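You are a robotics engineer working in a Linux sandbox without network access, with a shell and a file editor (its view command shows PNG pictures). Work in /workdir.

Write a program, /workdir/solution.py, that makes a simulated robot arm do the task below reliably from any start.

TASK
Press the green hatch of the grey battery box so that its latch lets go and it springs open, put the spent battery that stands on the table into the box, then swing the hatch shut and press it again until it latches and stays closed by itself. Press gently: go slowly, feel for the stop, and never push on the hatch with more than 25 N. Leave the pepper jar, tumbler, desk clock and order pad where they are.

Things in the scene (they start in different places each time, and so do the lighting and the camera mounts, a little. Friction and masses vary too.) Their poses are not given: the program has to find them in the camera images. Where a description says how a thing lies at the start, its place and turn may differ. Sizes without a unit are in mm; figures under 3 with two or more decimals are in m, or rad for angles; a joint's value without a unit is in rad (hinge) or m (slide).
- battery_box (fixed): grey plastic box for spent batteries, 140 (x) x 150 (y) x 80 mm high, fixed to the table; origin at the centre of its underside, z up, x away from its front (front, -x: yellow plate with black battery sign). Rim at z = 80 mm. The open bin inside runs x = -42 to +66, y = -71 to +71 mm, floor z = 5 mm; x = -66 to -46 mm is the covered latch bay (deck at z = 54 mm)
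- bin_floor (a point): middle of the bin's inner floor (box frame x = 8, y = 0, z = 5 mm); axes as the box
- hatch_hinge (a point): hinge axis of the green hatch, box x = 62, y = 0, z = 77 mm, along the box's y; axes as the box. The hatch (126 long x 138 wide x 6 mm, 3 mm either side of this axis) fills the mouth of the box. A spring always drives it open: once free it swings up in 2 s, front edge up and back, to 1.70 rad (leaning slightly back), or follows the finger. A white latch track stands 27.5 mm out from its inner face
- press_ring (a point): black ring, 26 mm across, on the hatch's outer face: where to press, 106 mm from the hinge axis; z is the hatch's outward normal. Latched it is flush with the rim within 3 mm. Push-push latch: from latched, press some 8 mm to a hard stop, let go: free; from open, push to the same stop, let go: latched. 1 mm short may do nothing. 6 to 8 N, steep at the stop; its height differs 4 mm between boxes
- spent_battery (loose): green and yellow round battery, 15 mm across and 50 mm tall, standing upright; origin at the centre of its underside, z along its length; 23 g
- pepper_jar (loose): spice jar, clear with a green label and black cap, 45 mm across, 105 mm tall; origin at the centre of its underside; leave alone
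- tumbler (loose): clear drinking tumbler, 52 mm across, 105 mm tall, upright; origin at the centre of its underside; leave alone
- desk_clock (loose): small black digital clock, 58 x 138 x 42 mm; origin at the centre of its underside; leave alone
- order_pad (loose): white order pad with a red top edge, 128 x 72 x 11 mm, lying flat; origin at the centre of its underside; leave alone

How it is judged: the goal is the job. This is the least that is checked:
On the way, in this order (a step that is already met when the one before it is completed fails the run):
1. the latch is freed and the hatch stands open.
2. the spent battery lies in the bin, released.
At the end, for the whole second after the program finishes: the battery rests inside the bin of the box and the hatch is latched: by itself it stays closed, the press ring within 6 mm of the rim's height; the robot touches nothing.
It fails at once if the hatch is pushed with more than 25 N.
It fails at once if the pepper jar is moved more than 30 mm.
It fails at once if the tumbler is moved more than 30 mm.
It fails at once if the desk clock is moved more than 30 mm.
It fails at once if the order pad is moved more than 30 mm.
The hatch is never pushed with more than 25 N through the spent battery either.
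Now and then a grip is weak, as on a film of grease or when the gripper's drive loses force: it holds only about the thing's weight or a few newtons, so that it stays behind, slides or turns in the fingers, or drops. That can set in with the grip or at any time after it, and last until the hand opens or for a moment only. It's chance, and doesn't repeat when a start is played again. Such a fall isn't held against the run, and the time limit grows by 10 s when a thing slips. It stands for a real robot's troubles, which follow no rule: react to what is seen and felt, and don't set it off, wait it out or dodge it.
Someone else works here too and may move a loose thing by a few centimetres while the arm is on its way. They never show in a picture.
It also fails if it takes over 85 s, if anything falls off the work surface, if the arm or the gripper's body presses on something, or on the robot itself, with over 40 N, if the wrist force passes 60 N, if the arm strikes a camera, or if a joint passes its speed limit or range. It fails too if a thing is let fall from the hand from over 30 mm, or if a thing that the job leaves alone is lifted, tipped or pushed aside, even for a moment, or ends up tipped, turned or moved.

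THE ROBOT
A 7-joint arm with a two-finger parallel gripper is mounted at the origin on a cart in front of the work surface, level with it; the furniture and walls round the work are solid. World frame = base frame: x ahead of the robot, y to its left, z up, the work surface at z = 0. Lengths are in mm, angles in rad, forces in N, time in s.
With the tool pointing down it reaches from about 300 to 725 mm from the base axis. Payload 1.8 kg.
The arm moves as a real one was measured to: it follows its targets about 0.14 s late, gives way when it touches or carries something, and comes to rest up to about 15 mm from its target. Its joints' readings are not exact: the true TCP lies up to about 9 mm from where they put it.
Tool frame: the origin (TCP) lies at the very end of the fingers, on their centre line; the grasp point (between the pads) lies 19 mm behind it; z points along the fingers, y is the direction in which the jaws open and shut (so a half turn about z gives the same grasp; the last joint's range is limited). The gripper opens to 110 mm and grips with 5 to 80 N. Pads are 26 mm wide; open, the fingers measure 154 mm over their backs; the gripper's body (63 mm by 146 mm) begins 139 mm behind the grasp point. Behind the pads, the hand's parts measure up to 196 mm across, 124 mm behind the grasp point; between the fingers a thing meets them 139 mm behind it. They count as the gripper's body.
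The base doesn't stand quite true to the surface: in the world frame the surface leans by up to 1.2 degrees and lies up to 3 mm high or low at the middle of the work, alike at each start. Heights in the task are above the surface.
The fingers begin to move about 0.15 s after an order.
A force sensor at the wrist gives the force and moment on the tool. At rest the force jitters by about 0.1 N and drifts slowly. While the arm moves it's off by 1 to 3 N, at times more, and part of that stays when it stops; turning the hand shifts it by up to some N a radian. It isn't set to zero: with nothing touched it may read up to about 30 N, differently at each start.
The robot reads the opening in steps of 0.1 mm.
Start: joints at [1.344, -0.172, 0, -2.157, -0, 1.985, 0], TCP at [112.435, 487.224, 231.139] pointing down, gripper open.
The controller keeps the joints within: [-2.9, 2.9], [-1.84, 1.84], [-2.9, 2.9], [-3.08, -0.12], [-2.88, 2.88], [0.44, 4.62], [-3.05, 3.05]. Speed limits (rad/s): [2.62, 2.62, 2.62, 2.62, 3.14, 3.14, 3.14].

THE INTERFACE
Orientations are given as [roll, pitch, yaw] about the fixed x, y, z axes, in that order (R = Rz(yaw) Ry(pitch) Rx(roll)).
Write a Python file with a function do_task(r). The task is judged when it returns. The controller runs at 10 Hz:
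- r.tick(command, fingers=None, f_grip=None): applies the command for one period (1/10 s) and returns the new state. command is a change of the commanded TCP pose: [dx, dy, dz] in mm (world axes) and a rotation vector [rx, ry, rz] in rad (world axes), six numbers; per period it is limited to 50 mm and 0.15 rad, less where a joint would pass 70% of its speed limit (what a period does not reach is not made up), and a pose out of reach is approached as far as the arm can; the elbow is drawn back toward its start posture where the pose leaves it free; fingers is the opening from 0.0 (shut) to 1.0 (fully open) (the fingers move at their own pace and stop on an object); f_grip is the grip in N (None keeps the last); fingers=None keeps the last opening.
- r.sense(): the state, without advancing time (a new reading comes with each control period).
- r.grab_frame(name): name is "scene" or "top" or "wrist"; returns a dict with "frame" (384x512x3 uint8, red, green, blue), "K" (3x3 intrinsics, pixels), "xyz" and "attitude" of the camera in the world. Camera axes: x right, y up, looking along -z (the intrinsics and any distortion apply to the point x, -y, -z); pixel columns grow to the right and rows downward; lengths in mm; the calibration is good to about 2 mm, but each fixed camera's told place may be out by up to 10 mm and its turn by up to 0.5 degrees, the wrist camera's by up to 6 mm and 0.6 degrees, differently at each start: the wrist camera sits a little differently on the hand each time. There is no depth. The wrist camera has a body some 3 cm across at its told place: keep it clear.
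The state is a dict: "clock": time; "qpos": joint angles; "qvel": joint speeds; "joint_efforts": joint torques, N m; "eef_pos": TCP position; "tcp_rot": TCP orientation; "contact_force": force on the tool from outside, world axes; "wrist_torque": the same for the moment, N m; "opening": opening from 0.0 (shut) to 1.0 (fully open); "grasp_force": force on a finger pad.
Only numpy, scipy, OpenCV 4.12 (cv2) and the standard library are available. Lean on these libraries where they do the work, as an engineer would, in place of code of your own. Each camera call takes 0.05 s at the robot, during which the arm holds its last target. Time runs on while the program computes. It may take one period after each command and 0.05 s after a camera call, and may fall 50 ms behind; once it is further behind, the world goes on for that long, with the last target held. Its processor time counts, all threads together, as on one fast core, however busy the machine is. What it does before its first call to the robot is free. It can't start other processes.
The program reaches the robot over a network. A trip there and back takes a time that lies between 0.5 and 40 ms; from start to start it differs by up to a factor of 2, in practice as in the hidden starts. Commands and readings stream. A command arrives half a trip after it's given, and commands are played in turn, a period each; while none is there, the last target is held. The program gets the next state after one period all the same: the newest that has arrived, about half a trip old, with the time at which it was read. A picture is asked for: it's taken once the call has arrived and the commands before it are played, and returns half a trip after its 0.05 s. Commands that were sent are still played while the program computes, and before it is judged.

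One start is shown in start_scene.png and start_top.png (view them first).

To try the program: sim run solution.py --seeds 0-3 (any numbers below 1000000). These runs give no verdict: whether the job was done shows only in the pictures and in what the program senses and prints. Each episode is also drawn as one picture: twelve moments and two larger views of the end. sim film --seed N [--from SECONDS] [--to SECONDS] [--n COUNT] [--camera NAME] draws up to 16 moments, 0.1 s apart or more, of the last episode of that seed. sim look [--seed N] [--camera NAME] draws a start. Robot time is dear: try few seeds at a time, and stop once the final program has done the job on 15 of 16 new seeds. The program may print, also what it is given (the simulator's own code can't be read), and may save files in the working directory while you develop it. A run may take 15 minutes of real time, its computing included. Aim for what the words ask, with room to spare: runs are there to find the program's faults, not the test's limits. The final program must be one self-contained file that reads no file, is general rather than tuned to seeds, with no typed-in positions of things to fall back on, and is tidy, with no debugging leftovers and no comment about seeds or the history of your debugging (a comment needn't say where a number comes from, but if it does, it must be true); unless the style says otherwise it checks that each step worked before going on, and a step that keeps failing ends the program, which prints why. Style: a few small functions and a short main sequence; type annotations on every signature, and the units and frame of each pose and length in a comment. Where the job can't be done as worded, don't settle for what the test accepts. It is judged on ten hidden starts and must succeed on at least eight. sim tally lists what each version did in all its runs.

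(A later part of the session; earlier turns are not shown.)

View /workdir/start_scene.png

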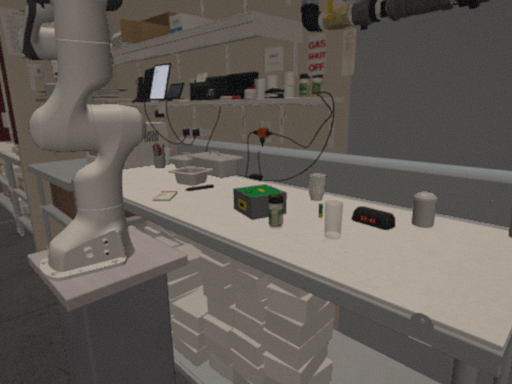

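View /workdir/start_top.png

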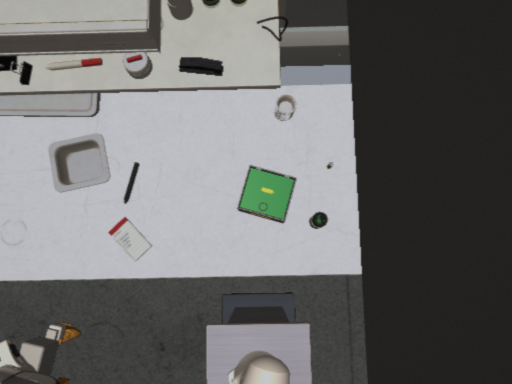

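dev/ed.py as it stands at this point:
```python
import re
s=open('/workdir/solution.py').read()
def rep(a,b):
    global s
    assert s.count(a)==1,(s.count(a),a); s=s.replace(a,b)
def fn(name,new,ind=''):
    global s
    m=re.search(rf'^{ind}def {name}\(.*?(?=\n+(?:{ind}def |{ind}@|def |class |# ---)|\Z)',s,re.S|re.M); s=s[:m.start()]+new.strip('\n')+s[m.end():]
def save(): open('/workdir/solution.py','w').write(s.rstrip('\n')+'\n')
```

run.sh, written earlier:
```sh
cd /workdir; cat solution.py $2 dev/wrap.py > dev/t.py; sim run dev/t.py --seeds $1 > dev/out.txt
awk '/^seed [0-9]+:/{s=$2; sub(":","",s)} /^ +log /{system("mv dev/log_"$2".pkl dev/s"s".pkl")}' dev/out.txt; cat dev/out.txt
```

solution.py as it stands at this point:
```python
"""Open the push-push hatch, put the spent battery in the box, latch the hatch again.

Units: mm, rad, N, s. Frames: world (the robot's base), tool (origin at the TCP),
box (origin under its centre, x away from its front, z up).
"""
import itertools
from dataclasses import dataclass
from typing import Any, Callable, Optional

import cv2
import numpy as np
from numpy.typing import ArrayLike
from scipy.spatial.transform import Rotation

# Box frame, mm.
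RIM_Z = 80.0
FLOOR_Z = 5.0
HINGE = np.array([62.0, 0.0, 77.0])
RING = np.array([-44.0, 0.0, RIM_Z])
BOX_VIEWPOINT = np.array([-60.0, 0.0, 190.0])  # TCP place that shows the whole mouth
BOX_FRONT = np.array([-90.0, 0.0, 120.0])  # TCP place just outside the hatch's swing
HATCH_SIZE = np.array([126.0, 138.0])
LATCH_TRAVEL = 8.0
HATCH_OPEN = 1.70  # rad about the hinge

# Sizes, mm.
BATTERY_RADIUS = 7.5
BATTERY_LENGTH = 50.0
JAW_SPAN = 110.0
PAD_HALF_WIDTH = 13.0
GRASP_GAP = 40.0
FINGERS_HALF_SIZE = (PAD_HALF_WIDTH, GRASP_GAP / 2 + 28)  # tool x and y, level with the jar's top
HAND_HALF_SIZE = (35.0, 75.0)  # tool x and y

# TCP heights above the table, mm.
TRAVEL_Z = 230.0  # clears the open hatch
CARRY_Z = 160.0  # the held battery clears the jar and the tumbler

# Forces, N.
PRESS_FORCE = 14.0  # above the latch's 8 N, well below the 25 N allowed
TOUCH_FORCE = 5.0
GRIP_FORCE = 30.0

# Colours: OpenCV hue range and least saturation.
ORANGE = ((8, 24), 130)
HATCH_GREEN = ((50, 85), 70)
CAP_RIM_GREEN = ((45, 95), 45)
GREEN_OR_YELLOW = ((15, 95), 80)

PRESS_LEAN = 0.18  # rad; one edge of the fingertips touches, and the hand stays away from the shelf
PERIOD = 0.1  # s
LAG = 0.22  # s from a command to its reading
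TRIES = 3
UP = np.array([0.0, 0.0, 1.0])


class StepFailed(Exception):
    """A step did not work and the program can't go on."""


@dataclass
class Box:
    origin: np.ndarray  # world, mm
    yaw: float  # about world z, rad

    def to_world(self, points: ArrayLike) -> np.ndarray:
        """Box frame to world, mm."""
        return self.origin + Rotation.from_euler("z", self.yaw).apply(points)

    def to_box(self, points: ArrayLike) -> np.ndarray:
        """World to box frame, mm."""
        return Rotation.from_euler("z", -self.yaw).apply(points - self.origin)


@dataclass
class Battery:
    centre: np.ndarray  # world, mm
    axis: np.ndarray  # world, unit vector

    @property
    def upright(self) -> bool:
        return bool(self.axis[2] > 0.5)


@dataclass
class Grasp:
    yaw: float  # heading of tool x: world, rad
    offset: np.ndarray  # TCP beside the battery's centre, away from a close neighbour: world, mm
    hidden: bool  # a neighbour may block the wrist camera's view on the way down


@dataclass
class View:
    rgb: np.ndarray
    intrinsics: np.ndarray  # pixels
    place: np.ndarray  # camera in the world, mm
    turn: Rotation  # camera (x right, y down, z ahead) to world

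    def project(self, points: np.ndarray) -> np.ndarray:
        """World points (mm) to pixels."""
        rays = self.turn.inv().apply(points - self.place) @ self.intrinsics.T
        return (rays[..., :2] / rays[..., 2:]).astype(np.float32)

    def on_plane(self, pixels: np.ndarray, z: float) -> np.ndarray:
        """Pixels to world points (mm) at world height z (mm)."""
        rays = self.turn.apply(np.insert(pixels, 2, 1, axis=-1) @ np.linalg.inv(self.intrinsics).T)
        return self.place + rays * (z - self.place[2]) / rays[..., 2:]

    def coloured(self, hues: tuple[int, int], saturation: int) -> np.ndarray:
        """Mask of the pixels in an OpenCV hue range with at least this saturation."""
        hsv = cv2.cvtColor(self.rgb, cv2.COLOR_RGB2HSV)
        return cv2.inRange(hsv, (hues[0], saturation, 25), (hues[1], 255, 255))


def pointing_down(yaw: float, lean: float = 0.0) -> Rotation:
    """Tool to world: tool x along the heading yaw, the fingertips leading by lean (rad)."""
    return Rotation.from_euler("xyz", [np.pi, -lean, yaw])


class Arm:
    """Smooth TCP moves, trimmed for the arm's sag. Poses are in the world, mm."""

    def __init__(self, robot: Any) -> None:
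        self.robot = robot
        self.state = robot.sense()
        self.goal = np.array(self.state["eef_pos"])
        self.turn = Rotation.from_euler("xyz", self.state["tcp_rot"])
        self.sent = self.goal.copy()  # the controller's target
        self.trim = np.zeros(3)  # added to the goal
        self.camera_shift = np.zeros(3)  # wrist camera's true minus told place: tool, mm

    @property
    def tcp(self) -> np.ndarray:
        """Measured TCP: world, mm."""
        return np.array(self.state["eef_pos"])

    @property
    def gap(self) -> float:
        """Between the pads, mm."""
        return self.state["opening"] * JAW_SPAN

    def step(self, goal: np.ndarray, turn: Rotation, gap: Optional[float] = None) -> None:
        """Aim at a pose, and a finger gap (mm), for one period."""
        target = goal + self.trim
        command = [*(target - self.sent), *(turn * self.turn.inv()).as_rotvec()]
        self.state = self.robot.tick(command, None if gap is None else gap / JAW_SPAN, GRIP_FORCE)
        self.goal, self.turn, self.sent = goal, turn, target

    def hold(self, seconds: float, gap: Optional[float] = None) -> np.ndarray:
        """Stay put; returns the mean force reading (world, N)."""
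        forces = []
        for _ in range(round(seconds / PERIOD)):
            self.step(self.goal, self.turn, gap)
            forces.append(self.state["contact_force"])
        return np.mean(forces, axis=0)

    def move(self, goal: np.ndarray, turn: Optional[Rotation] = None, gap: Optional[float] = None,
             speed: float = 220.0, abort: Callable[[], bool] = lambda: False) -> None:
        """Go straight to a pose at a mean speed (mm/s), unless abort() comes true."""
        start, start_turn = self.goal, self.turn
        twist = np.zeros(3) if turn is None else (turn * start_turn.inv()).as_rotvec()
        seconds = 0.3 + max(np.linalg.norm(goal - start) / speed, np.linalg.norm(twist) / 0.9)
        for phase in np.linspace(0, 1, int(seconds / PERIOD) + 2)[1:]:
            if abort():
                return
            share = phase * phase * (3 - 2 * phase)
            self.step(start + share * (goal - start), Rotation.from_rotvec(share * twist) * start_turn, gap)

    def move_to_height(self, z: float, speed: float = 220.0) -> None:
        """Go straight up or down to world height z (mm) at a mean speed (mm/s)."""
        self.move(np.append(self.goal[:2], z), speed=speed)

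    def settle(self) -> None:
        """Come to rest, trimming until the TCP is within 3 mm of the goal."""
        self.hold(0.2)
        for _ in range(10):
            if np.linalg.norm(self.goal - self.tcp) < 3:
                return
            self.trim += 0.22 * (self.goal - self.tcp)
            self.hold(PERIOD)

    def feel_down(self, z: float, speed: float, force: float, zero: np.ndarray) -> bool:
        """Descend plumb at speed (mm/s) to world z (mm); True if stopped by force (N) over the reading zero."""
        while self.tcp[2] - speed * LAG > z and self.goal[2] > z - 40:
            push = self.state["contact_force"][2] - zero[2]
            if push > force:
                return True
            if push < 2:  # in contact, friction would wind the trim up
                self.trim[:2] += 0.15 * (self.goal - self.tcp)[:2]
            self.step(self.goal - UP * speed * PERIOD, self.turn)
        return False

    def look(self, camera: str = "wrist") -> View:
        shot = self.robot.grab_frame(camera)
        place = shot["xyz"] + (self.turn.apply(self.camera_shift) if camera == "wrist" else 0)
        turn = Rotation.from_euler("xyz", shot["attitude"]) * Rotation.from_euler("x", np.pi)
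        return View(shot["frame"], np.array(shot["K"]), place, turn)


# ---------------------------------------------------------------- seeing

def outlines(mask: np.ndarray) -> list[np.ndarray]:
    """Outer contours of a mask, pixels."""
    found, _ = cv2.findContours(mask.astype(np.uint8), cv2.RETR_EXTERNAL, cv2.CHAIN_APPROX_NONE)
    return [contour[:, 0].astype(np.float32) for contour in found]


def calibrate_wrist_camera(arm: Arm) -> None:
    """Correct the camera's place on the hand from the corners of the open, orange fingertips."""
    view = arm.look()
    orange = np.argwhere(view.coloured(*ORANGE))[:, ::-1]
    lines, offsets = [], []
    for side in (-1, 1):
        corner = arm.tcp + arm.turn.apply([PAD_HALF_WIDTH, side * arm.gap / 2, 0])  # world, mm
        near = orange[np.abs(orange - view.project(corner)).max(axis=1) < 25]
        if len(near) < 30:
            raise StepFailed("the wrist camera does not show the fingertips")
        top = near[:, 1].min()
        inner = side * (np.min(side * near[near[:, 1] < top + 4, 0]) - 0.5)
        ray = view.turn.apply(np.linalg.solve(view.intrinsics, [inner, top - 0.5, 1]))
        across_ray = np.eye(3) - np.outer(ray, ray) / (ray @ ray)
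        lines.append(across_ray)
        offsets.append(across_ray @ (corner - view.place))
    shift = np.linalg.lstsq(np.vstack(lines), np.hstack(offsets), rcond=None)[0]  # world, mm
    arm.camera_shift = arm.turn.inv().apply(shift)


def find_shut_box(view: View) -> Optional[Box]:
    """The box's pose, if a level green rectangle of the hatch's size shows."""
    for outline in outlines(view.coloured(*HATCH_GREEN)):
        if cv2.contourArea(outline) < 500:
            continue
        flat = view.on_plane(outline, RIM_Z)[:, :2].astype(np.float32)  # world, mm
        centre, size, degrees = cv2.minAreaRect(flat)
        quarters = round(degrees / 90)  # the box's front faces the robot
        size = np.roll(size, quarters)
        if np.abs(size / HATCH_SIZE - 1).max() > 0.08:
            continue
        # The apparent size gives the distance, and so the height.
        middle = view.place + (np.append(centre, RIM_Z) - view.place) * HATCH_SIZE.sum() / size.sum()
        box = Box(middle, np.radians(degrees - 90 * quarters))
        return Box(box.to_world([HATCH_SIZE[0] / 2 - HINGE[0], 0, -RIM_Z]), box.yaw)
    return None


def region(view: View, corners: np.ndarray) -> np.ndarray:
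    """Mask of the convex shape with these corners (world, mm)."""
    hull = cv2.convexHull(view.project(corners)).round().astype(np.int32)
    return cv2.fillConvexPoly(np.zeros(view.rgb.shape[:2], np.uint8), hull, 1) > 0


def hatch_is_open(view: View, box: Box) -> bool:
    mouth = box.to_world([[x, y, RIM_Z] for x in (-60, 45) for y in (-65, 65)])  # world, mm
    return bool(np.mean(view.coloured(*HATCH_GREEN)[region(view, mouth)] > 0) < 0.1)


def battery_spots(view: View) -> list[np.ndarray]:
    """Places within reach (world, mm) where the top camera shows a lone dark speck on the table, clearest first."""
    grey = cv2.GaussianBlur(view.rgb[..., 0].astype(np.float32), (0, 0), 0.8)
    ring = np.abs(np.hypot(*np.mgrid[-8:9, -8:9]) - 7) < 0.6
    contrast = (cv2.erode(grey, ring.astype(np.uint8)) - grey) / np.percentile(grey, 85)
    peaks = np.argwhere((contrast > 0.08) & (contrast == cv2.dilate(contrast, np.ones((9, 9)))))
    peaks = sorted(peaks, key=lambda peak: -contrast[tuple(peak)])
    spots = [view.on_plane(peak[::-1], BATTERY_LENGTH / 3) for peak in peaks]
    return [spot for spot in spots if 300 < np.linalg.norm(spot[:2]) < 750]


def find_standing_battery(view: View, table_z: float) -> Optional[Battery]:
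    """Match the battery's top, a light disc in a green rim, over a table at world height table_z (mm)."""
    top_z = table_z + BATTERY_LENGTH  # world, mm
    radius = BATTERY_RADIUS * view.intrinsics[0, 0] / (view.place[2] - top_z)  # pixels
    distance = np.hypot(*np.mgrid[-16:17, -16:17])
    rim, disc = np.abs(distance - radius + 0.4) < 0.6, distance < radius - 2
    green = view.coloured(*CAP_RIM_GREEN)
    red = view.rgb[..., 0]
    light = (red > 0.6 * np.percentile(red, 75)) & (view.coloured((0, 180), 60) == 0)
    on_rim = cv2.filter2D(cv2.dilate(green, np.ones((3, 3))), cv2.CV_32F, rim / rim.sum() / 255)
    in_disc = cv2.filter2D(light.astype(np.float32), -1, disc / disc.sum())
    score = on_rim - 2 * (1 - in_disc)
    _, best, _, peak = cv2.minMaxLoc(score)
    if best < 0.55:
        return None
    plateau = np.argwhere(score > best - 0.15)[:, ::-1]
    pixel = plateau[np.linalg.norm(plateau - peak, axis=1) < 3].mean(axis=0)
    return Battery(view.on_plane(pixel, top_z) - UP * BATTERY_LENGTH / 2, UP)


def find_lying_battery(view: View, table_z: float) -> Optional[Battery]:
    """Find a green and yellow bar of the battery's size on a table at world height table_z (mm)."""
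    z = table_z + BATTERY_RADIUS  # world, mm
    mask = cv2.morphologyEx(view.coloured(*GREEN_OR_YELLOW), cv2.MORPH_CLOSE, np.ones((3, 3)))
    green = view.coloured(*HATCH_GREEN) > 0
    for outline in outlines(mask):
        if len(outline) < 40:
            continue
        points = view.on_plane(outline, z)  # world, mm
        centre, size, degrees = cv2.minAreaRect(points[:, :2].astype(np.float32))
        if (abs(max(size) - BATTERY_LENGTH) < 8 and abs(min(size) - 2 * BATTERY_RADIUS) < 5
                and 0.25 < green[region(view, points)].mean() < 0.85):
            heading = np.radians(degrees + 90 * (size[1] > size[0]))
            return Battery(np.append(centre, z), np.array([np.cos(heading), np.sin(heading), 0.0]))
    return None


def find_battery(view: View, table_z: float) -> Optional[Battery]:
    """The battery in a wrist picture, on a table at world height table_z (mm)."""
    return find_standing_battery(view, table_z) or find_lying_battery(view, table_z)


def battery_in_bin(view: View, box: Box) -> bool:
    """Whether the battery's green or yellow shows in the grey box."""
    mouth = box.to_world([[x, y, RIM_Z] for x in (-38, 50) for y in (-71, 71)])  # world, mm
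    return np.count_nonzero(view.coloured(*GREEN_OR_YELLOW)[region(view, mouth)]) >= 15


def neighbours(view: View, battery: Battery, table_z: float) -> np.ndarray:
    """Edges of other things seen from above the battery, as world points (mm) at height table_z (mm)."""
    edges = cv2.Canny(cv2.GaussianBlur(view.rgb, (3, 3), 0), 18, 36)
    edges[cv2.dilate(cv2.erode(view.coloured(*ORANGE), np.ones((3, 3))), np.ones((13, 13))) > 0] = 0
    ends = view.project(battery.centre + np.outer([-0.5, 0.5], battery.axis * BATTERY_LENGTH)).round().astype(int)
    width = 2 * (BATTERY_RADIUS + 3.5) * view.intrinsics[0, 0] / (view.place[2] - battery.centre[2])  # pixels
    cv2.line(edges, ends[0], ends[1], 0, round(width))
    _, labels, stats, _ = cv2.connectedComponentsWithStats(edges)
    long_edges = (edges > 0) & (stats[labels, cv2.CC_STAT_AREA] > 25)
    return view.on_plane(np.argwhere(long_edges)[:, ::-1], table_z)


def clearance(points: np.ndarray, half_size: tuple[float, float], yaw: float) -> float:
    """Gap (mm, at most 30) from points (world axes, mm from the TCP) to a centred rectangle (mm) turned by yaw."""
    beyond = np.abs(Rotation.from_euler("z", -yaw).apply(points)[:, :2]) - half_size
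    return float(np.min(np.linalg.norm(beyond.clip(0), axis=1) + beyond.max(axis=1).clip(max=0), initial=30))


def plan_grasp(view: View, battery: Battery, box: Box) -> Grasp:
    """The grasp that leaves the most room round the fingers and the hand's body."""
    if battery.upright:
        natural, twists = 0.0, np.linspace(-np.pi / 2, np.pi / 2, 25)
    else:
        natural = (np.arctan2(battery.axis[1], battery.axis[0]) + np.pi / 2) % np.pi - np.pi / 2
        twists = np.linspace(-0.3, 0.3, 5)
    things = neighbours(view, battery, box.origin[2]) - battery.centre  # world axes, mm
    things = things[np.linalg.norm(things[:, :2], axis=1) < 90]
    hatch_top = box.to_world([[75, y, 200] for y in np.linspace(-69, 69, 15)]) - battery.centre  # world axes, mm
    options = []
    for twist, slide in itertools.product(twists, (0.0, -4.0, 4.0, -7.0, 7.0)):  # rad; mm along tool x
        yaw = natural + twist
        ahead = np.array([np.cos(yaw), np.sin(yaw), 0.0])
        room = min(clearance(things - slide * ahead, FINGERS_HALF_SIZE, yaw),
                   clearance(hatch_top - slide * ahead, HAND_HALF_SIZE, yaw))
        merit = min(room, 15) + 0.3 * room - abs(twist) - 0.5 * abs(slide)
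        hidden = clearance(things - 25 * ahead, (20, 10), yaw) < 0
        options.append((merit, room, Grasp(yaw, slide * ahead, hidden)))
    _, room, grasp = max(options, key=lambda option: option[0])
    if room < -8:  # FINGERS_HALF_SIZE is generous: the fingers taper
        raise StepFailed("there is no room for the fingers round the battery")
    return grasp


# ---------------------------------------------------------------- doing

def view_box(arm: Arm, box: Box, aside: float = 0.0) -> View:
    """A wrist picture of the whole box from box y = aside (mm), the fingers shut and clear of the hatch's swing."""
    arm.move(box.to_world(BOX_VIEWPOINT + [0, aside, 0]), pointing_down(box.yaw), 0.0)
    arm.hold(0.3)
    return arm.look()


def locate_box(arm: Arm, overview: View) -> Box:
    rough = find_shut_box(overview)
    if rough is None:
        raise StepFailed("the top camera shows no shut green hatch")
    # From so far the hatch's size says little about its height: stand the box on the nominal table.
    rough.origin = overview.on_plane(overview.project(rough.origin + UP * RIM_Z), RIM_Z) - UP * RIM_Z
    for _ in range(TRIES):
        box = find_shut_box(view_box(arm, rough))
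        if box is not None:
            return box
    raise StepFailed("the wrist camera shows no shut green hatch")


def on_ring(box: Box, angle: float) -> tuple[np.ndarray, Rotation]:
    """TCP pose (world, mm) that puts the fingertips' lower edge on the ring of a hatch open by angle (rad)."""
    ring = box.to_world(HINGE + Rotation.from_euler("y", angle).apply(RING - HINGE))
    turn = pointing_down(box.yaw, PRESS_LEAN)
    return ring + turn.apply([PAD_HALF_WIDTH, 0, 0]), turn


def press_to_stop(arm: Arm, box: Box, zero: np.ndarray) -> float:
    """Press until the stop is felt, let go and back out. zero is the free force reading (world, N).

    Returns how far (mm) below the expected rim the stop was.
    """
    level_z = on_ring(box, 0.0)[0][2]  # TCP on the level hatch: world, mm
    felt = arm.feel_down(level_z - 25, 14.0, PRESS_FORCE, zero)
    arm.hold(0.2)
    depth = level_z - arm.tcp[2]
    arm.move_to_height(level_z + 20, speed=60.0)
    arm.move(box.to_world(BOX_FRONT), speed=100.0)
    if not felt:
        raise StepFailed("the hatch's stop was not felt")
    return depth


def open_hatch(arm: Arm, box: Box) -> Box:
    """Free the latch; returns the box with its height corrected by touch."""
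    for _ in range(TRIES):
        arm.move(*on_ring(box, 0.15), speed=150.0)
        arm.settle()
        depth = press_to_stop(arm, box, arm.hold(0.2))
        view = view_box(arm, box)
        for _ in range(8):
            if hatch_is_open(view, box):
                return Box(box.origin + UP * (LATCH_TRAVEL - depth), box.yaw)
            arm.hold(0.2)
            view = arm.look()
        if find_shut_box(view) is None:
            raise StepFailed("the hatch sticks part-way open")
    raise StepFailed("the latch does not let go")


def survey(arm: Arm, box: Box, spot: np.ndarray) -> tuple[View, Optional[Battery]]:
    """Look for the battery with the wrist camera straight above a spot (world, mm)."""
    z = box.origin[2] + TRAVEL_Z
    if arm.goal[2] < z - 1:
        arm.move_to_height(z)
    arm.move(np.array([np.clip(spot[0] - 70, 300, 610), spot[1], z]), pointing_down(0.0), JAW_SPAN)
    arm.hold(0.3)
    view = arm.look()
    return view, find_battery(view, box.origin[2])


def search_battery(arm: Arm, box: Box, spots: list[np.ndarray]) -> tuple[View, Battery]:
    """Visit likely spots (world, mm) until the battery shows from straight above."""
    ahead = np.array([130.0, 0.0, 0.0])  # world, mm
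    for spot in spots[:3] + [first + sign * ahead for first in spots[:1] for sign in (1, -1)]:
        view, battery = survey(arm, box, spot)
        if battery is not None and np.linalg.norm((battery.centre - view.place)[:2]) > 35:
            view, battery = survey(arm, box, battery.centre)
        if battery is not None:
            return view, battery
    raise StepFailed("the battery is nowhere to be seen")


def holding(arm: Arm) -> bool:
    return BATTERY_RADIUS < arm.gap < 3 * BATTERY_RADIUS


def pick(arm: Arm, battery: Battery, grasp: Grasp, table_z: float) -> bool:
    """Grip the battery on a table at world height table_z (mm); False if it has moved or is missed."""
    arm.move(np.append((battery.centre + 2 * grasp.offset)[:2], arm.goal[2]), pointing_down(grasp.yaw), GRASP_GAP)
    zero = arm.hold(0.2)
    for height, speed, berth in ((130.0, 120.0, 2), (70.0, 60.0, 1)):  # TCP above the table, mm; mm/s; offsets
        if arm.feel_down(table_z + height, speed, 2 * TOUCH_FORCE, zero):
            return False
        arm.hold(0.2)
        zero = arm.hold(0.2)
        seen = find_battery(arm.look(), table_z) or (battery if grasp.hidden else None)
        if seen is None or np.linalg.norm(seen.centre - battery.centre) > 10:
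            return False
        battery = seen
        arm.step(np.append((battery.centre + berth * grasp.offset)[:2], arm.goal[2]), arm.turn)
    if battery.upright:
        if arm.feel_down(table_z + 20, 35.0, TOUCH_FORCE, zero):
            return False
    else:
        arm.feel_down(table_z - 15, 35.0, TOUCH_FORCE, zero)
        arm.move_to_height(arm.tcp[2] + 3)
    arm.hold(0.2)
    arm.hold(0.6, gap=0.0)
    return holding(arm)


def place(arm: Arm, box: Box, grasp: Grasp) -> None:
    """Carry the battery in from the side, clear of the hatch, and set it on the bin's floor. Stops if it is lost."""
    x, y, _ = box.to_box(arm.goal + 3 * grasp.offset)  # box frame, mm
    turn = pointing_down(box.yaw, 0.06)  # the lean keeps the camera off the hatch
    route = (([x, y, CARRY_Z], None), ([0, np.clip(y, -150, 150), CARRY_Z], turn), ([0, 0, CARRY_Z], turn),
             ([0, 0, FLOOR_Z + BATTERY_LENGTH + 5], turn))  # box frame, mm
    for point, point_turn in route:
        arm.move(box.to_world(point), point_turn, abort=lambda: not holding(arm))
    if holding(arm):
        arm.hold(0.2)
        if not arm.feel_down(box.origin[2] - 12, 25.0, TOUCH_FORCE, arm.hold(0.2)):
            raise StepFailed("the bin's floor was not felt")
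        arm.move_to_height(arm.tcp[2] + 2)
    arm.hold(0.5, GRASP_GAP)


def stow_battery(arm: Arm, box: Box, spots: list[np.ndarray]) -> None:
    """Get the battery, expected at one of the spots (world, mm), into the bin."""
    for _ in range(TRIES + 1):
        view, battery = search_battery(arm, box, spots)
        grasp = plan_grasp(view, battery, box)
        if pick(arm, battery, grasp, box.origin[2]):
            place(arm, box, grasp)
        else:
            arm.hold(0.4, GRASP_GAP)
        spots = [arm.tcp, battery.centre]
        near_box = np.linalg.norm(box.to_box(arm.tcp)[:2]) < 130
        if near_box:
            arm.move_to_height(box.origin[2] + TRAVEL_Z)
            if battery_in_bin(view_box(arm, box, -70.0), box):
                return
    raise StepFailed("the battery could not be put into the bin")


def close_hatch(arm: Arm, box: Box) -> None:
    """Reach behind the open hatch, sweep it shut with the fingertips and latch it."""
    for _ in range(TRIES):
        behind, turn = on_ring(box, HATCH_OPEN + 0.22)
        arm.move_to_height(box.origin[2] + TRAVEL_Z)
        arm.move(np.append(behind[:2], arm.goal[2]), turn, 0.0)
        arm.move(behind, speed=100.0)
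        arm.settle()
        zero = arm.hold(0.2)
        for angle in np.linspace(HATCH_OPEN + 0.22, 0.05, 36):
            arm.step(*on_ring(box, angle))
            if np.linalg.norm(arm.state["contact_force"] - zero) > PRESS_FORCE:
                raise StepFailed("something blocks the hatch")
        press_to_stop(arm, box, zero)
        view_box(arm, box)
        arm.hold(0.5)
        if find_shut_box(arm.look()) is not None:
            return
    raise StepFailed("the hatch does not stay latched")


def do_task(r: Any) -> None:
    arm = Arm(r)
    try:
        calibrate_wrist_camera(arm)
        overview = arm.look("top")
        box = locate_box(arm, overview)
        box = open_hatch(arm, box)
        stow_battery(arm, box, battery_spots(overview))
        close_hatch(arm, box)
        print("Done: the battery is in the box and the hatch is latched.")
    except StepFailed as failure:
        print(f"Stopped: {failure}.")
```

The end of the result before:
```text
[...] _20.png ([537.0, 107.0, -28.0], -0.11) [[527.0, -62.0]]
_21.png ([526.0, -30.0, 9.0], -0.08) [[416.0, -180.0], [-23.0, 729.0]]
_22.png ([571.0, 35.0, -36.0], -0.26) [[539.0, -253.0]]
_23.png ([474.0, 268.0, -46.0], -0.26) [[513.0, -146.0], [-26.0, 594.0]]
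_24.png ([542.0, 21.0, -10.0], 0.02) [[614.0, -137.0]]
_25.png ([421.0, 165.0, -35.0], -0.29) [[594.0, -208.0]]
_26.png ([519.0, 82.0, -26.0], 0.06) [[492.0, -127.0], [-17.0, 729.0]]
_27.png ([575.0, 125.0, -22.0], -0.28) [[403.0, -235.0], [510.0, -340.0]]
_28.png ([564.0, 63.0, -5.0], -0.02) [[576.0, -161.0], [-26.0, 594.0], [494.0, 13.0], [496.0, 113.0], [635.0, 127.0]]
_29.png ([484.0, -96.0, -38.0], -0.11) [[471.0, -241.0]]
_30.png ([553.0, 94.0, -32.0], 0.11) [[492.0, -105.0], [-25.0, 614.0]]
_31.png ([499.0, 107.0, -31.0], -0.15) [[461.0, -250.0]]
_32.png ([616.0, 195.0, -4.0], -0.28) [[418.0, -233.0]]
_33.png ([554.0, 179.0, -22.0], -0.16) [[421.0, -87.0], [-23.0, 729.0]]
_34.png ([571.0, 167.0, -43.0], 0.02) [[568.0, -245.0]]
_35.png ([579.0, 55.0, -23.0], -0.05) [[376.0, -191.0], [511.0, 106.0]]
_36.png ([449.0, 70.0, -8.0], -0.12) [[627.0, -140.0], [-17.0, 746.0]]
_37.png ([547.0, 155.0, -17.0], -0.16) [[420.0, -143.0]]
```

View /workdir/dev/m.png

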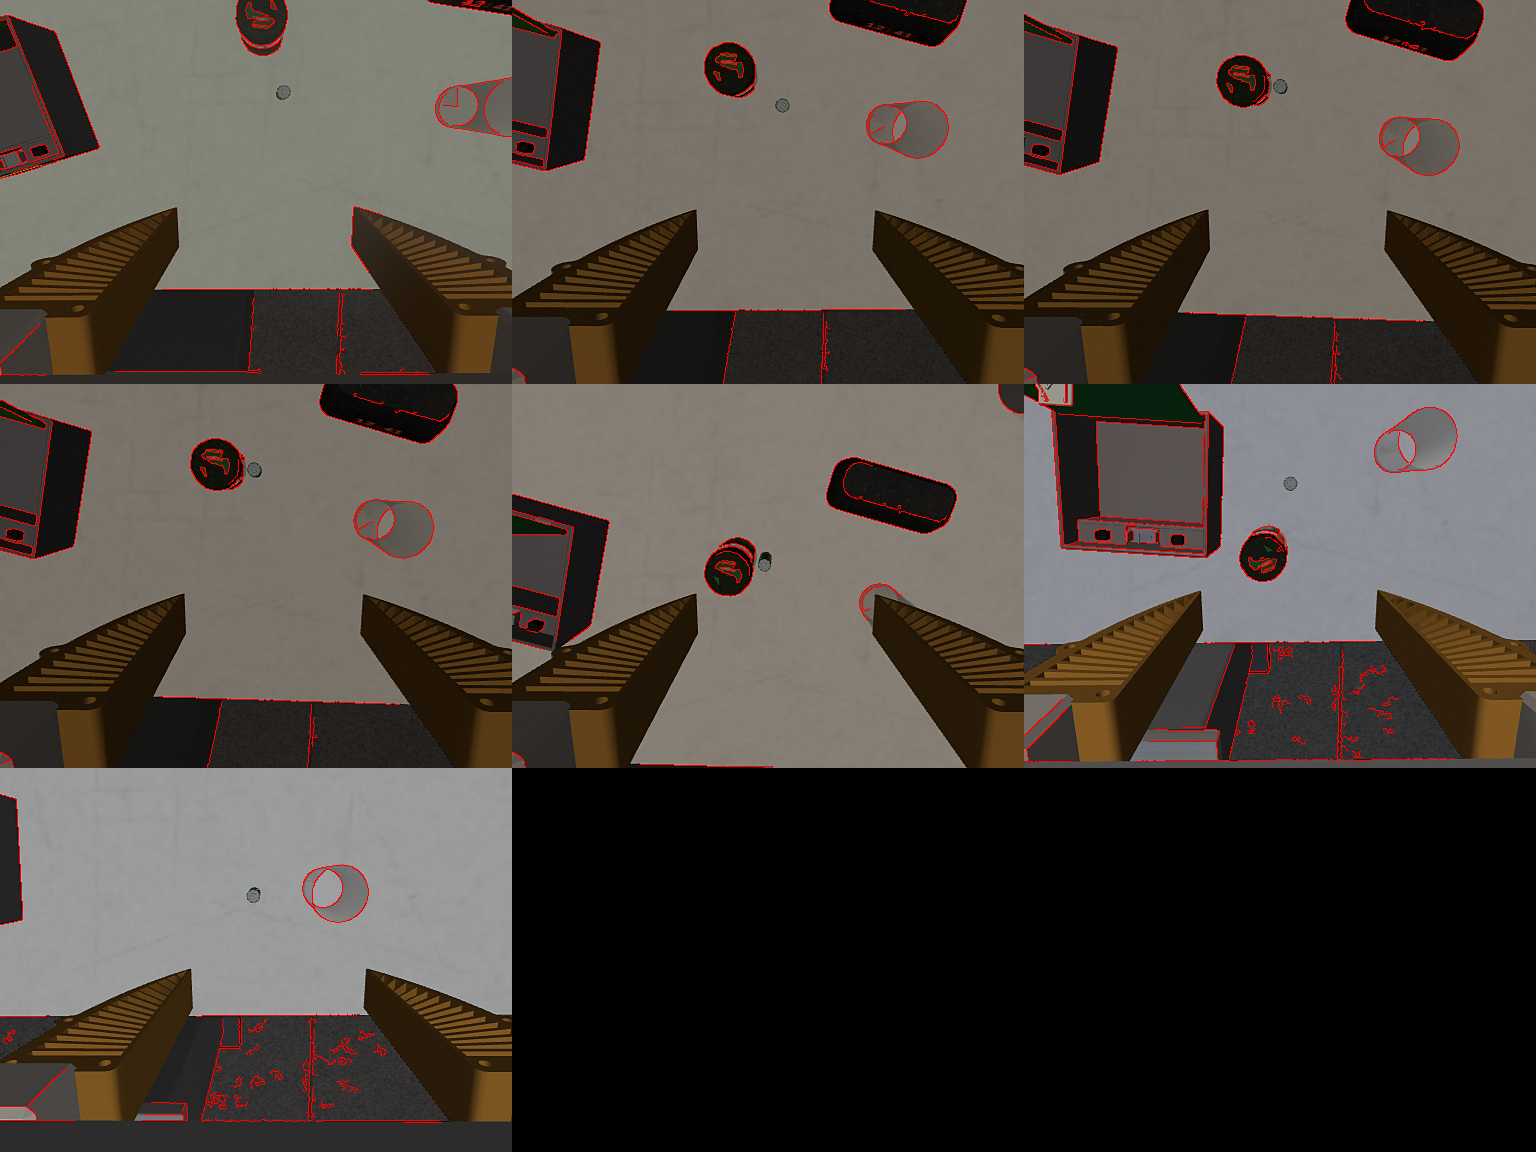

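```bash
cd /workdir/dev; cat > tune.py <<'E'
import sys,pickle,itertools; sys.path.insert(0,'..')
from solution import *
def V(f): return View(f['frame'],f['K'],f['xyz'],Rotation.from_euler('xyz',f['attitude'])*Rotation.from_euler('x',np.pi))
P={1:[15.3,17.3,19.1],18:[15.6,25.6,26.3,27.5],25:[13.7,15.9,17.2],27:[14.6,17.5,18.8]}
N={1:[3.1,12.8],18:[3.5,13.1,29.2],25:[41.5],27:[11.7]}
def get(D): return [V(f) for s in D for n,f,t in pickle.load(open(f's{s}.pkl','rb'))['frames'] if round(t,1) in D[s]]
P,N=get(P),get(N)
def sc(view,k,sat,lt,ins):
    radius=k*view.intrinsics[0,0]/(view.place[2]-50); d=np.hypot(*np.mgrid[-16:17,-16:17])
    rim,disc=np.abs(d-radius)<.6,d<radius-ins
    red=view.rgb[...,0]; light=(red>lt*np.percentile(red,75))&(view.coloured((0,180),60)==0)
    s=cv2.filter2D(cv2.dilate(view.coloured((45,95),sat),np.ones((3,3))),5,rim/rim.sum()/255)-2*(1-cv2.filter2D(light.astype('f'),-1,disc/disc.sum()))
    return s.max()
for a in itertools.product((6.7,7,7.3),(32,45),(.35,.6),(1.5,)):
    print(a,np.round([sc(v,*a) for v in P],2),np.round([sc(v,*a) for v in N],2))
E
python3 tune.py
```

```text
(6.7, 32, 0.35, 1.5) [1.   0.99 0.96 1.   1.   1.   1.   1.   0.99 0.98 0.97 0.99 0.97] [0.41 0.49 0.27 0.53 0.   0.63 0.41]
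(6.7, 32, 0.6, 1.5) [0.91 0.93 0.84 0.83 0.94 0.88 0.86 0.86 0.91 0.86 0.83 0.82 0.85] [0.16 0.45 0.27 0.52 0.   0.3  0.4 ]
(6.7, 45, 0.35, 1.5) [1.   0.99 0.96 1.   1.   1.   1.   1.   0.95 0.98 0.97 0.99 0.97] [0.31 0.49 0.27 0.53 0.   0.62 0.41]
(6.7, 45, 0.6, 1.5) [0.91 0.93 0.84 0.83 0.94 0.88 0.86 0.86 0.88 0.86 0.83 0.82 0.83] [0.16 0.45 0.25 0.52 0.   0.29 0.38]
(7, 32, 0.35, 1.5) [1.   0.97 0.83 1.   1.   1.   1.   1.   0.96 0.87 0.97 0.94 0.86] [0.42 0.48 0.27 0.52 0.   0.59 0.42]
(7, 32, 0.6, 1.5) [0.91 0.88 0.72 0.83 0.94 0.88 0.86 0.86 0.85 0.74 0.83 0.78 0.71] [0.17 0.46 0.25 0.52 0.   0.29 0.42]
(7, 45, 0.35, 1.5) [1.   0.97 0.83 1.   1.   1.   1.   1.   0.91 0.84 0.97 0.91 0.82] [0.31 0.48 0.27 0.52 0.   0.59 0.42]
(7, 45, 0.6, 1.5) [0.91 0.88 0.72 0.83 0.94 0.88 0.86 0.86 0.8  0.71 0.83 0.76 0.68] [0.17 0.46 0.23 0.52 0.   0.29 0.42]
(7.3, 32, 0.35, 1.5) [1.   0.85 0.73 1.   1.   1.   0.91 1.   0.89 0.73 0.96 0.71 0.73] [0.44 0.48 0.31 0.55 0.   0.52 0.44]
(7.3, 32, 0.6, 1.5) [0.93 0.75 0.6  0.85 0.96 0.91 0.74 0.89 0.73 0.59 0.8  0.56 0.57] [0.13 0.46 0.23 0.55 0.   0.29 0.4 ]
(7.3, 45, 0.35, 1.5) [1.   0.85 0.71 1.   1.   1.   0.91 1.   0.84 0.67 0.96 0.71 0.72] [0.35 0.48 0.31 0.55 0.   0.52 0.44]
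(7.3, 45, 0.6, 1.5) [0.93 0.75 0.6  0.85 0.96 0.91 0.74 0.89 0.69 0.54 0.8  0.56 0.55] [0.13 0.46 0.23 0.55 0.   0.28 0.4 ]
```

```bash
cd /workdir/dev; python3 - <<'E'
from ed import *
rep("radius = BATTERY_RADIUS * view","radius = CAP_RADIUS * view")
rep("BATTERY_LENGTH = 50.0\n","BATTERY_LENGTH = 50.0\nCAP_RADIUS = 6.7\n")
rep("np.abs(distance - radius + 0.4) < 0.6, distance < radius - 2","np.abs(distance - radius) < 0.6, distance < radius - 1.5")
rep("red > 0.6 *","red > 0.4 *"); rep("best < 0.55","best < 0.72"); rep("((45, 95), 45)","((45, 95), 40)")
fn('calibrate_wrist_camera','''
def fingertip_pixel(view: View, expected: np.ndarray, side: int) -> np.ndarray:
    """Pixel of the left (side -1) or right (+1) fingertip's inner corner, expected near a world point (mm)."""
    left, top = view.project(expected).astype(int) - 25
    saturation = cv2.cvtColor(view.rgb[top:top + 50, left:left + 50], cv2.COLOR_RGB2HSV)[..., 1].copy()
    rows, columns = np.nonzero(cv2.threshold(saturation, 0, 1, cv2.THRESH_OTSU)[1])
    inner = side * (np.min(side * columns[rows < rows.min() + 4]) - 0.5)
    return np.array([left + inner, top + rows.min() - 0.5])


def calibrate_wrist_camera(arm: Arm) -> None:
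    """Correct the camera's place on the hand: its rays to the open fingertips must meet them."""
    view = arm.look()
    lines, misses = [], []
    for side in (-1, 1):
        corner = arm.tcp + arm.turn.apply([PAD_HALF_WIDTH, side * arm.gap / 2, 0])  # world, mm
        ray = view.on_plane(fingertip_pixel(view, corner, side), corner[2]) - view.place
        lines.append(np.eye(3) - np.outer(ray, ray) / (ray @ ray))
        misses.append(lines[-1] @ (corner - view.place))
    shift = np.linalg.lstsq(np.vstack(lines), np.hstack(misses), rcond=None)[0]  # world, mm
    if np.linalg.norm(shift) < 12:  # more is a misreading, and the told place stands
        arm.camera_shift = arm.turn.inv().apply(shift)
''')
rep("""        if battery is not None and np.linalg.norm((battery.centre - view.place)[:2]) > 35:
            view, battery = survey(arm, box, battery.centre)
        if battery is not None:
            return view, battery
""","""        if battery is None:
            continue
        if np.linalg.norm((battery.centre - view.place)[:2]) > 30:
            overhead, again = survey(arm, box, battery.centre)
            if again is not None:
                return overhead, again
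        return view, battery
""")
rep("until the battery shows from straight above.","until the battery shows, from straight above if possible.")
rep("""    arm.hold(0.2)
    arm.hold(0.6, gap=0.0)
    return holding(arm)
""","""    return grip(arm)
""")
rep("def pick(",'''def grip(arm: Arm) -> bool:
    """Close the fingers, a second time if the grip feels weak; True if the battery is between them."""
    arm.hold(0.2)
    arm.hold(0.6, gap=0.0)
    if holding(arm) and arm.state["grasp_force"] < GRIP_FORCE / 2:
        arm.hold(0.4, GRASP_GAP)
        arm.hold(0.6, gap=0.0)
    return holding(arm)


def pick(''')
rep("""        print(f"Stopped: {failure}.")""","""        print(f"Stopped: {failure}.")
        arm.move_to_height(TRAVEL_Z)""")
save()
E
cd ..; bash dev/run.sh 18,28,11,2 | grep -v drawn
```

```text
seed 18: ran (59.48 s)
  peaks (forces smoothed over 0.04 s; joint_speed as a share of its limit): {'wrist_N': 16.59, 'joint_speed': 0.42}; upsets: ['spent_battery was moved 35 mm at 17.6 s']
  printed:
    0.0-0.0 calibrate_wrist_camera [ 4.11 -0.98  4.12]
    0.0-0.0 find_shut_box Box(origin=([593.16,  50.7 ,  -4.64]), yaw=(-0.2526097509836675))
    3.5-3.5 find_shut_box Box(origin=([596.18,  46.  ,   1.22]), yaw=(-0.254306717230266))
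    5.9-12.1 press_to_stop ((8.191924378224869), 'Fmax', (16.9), 'deepest', ([-28.61,  -0.04,  74.12]))
    13.1-13.1 hatch_is_open True
    13.1-13.1 battery_spots [([ 569.44, -241.22,   16.67])]
    15.6-15.6 find_battery Battery(centre=([ 575.86, -253.69,   26.03]), axis=([0., 0., 1.]))
    15.6-15.6 plan_grasp Grasp(yaw=(0.9162978572970228), offset=([0., 0., 0.]), hidden=True)
    18.5-18.5 find_battery None
    20.1-20.1 find_battery None
    15.6-22.6 pick False
    26.0-26.0 find_battery Battery(centre=([ 606.55, -237.07,   26.03]), axis=([0., 0., 1.]))
    26.0-26.0 plan_grasp Grasp(yaw=(1.4398966328953215), offset=([-0.91, -6.94, -0.  ]), hidden=True)
    29.3-29.3 find_battery None
    31.0-31.0 find_battery None
    26.0-33.4 pick True
    33.4-41.9 place None
    44.3-44.3 battery_in_bin True
    51.0-56.6 press_to_stop ((7.6595689821311765), 'Fmax', (15.8), 'deepest', ([-24.15,   2.55,  74.66]))
    58.1-58.1 find_shut_box Box(origin=([596.33,  45.88,   1.21]), yaw=(-0.2545691717556933))
    Done: the battery is in the box and the hatch is latched.
    log 357822
seed 28: ran (50.52 s)
  peaks (forces smoothed over 0.04 s; joint_speed as a share of its limit): {'wrist_N': 16.77, 'joint_speed': 0.29}
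  printed:
    0.0-0.0 calibrate_wrist_camera [-3.43  2.33 -1.48]
    0.0-0.0 find_shut_box Box(origin=([634.6 , 184.14,  10.21]), yaw=(-0.2705936783508091))
    3.2-3.2 find_shut_box Box(origin=([645.47, 178.07,   0.45]), yaw=(-0.27843642144498343))
    5.6-12.2 press_to_stop ((8.038815610909452), 'Fmax', (16.8), 'deepest', ([-30.18,  -0.52,  74.27]))
    13.2-13.2 hatch_is_open True
    13.2-13.2 battery_spots [([ 440.75, -245.76,   16.67]), ([  1.43, 744.75,  16.67]), ([ 76.89, 743.99,  16.67])]
    16.6-16.6 find_battery Battery(centre=([ 451.46, -259.73,   25.41]), axis=([0., 0., 1.]))
    16.6-16.6 plan_grasp Grasp(yaw=(-0.39269908169872414), offset=([ 0., -0.,  0.]), hidden=False)
    19.0-19.0 find_battery Battery(centre=([ 449.78, -259.11,   25.41]), axis=([0., 0., 1.]))
    20.5-20.5 find_battery Battery(centre=([ 448.81, -258.59,   25.41]), axis=([0., 0., 1.]))
    16.6-24.0 pick True
    24.0-32.1 place None
    34.5-34.5 battery_in_bin True
    42.1-47.6 press_to_stop ((9.420472751014657), 'Fmax', (15.0), 'deepest', ([-25.85,  -0.04,  72.9 ]))
    49.2-49.2 find_shut_box Box(origin=([645.73, 177.68,   0.23]), yaw=(-0.28021088567930325))
    Done: the battery is in the box and the hatch is latched.
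    log 355471
seed 11: ran (46.12 s)
  peaks (forces smoothed over 0.04 s; joint_speed as a share of its limit): {'wrist_N': 16.09, 'joint_speed': 0.24}
  printed:
    0.0-0.0 calibrate_wrist_camera [ 4.6  -2.45 -1.07]
    0.0-0.0 find_shut_box Box(origin=([405.17, 183.86,  13.91]), yaw=(-0.28300241113392427))
    2.6-2.6 find_shut_box Box(origin=([421.19, 190.59,  -1.71]), yaw=(-0.28477647589408056))
    4.6-10.2 press_to_stop ((8.71092459968608), 'Fmax', (16.2), 'deepest', ([-28.49,   0.84,  73.61]))
    11.2-11.2 hatch_is_open True
    11.2-11.2 battery_spots [([ 477.88, -266.01,   16.67]), ([ -6.84, 729.  ,  16.67])]
    14.5-14.5 find_battery Battery(centre=([ 496.42, -269.2 ,   22.58]), axis=([0., 0., 1.]))
    14.5-14.5 plan_grasp Grasp(yaw=(0.0), offset=([0., 0., 0.]), hidden=False)
    16.8-16.8 find_battery Battery(centre=([ 495.28, -268.11,   22.58]), axis=([0., 0., 1.]))
    18.4-18.4 find_battery Battery(centre=([ 494.69, -267.4 ,   22.58]), axis=([0., 0., 1.]))
    14.5-20.8 pick True
    20.8-28.7 place None
    31.1-31.1 battery_in_bin True
    38.2-43.2 press_to_stop ((7.443299430757605), 'Fmax', (16.2), 'deepest', ([-22.11,   2.28,  74.87]))
    44.8-44.8 find_shut_box Box(origin=([421.19, 190.5 ,  -2.05]), yaw=(-0.2809732155413384))
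    Done: the battery is in the box and the hatch is latched.
    log 360843
seed 2: ran (51.19 s)
  peaks (forces smoothed over 0.04 s; joint_speed as a share of its limit): {'wrist_N': 16.78, 'joint_speed': 0.45}; upsets: ['spent_battery was moved 19 mm at 15.6 s']
  printed:
    0.0-0.0 calibrate_wrist_camera [ 4.91 -1.18 -1.01]
    0.0-0.0 find_shut_box Box(origin=([508.47,  75.21,  15.88]), yaw=(-0.2431012006276486))
    3.1-3.1 find_shut_box Box(origin=([507.35,  75.29,   0.5 ]), yaw=(-0.250473629473315))
    5.0-10.7 press_to_stop ((9.23024281692912), 'Fmax', (16.8), 'deepest', ([-28.41,  -0.22,  73.08]))
    11.7-11.7 hatch_is_open True
    11.7-11.7 battery_spots [([ 706.2 , -140.29,   16.67])]
    14.1-14.1 find_battery Battery(centre=([ 709.1 , -141.08,   24.27]), axis=([0., 0., 1.]))
    14.1-14.1 plan_grasp Grasp(yaw=(0.0), offset=([0., 0., 0.]), hidden=False)
    16.4-16.4 find_battery Battery(centre=([ 723.83, -149.15,   24.27]), axis=([0., 0., 1.]))
    14.1-16.4 pick False
    18.7-18.7 find_battery Battery(centre=([ 725.63, -150.4 ,   24.27]), axis=([0., 0., 1.]))
    19.5-19.5 find_battery Battery(centre=([ 725.93, -150.46,   24.27]), axis=([0., 0., 1.]))
    19.5-19.5 plan_grasp Grasp(yaw=(0.0), offset=([0., 0., 0.]), hidden=False)
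    21.8-21.8 find_battery Battery(centre=([ 723.82, -148.94,   24.27]), axis=([0., 0., 1.]))
    23.5-23.5 find_battery Battery(centre=([ 723.22, -148.71,   24.27]), axis=([0., 0., 1.]))
    19.5-25.8 pick True
    25.8-33.5 place None
    35.9-35.9 battery_in_bin True
    43.1-48.3 press_to_stop ((7.409530855023377), 'Fmax', (16.8), 'deepest', ([-20.99,  -0.93,  74.91]))
    49.8-49.8 find_shut_box Box(origin=([507.34,  75.04,   0.23]), yaw=(-0.24648807574395687))
    Done: the battery is in the box and the hatch is latched.
    log 373354
4 run
```

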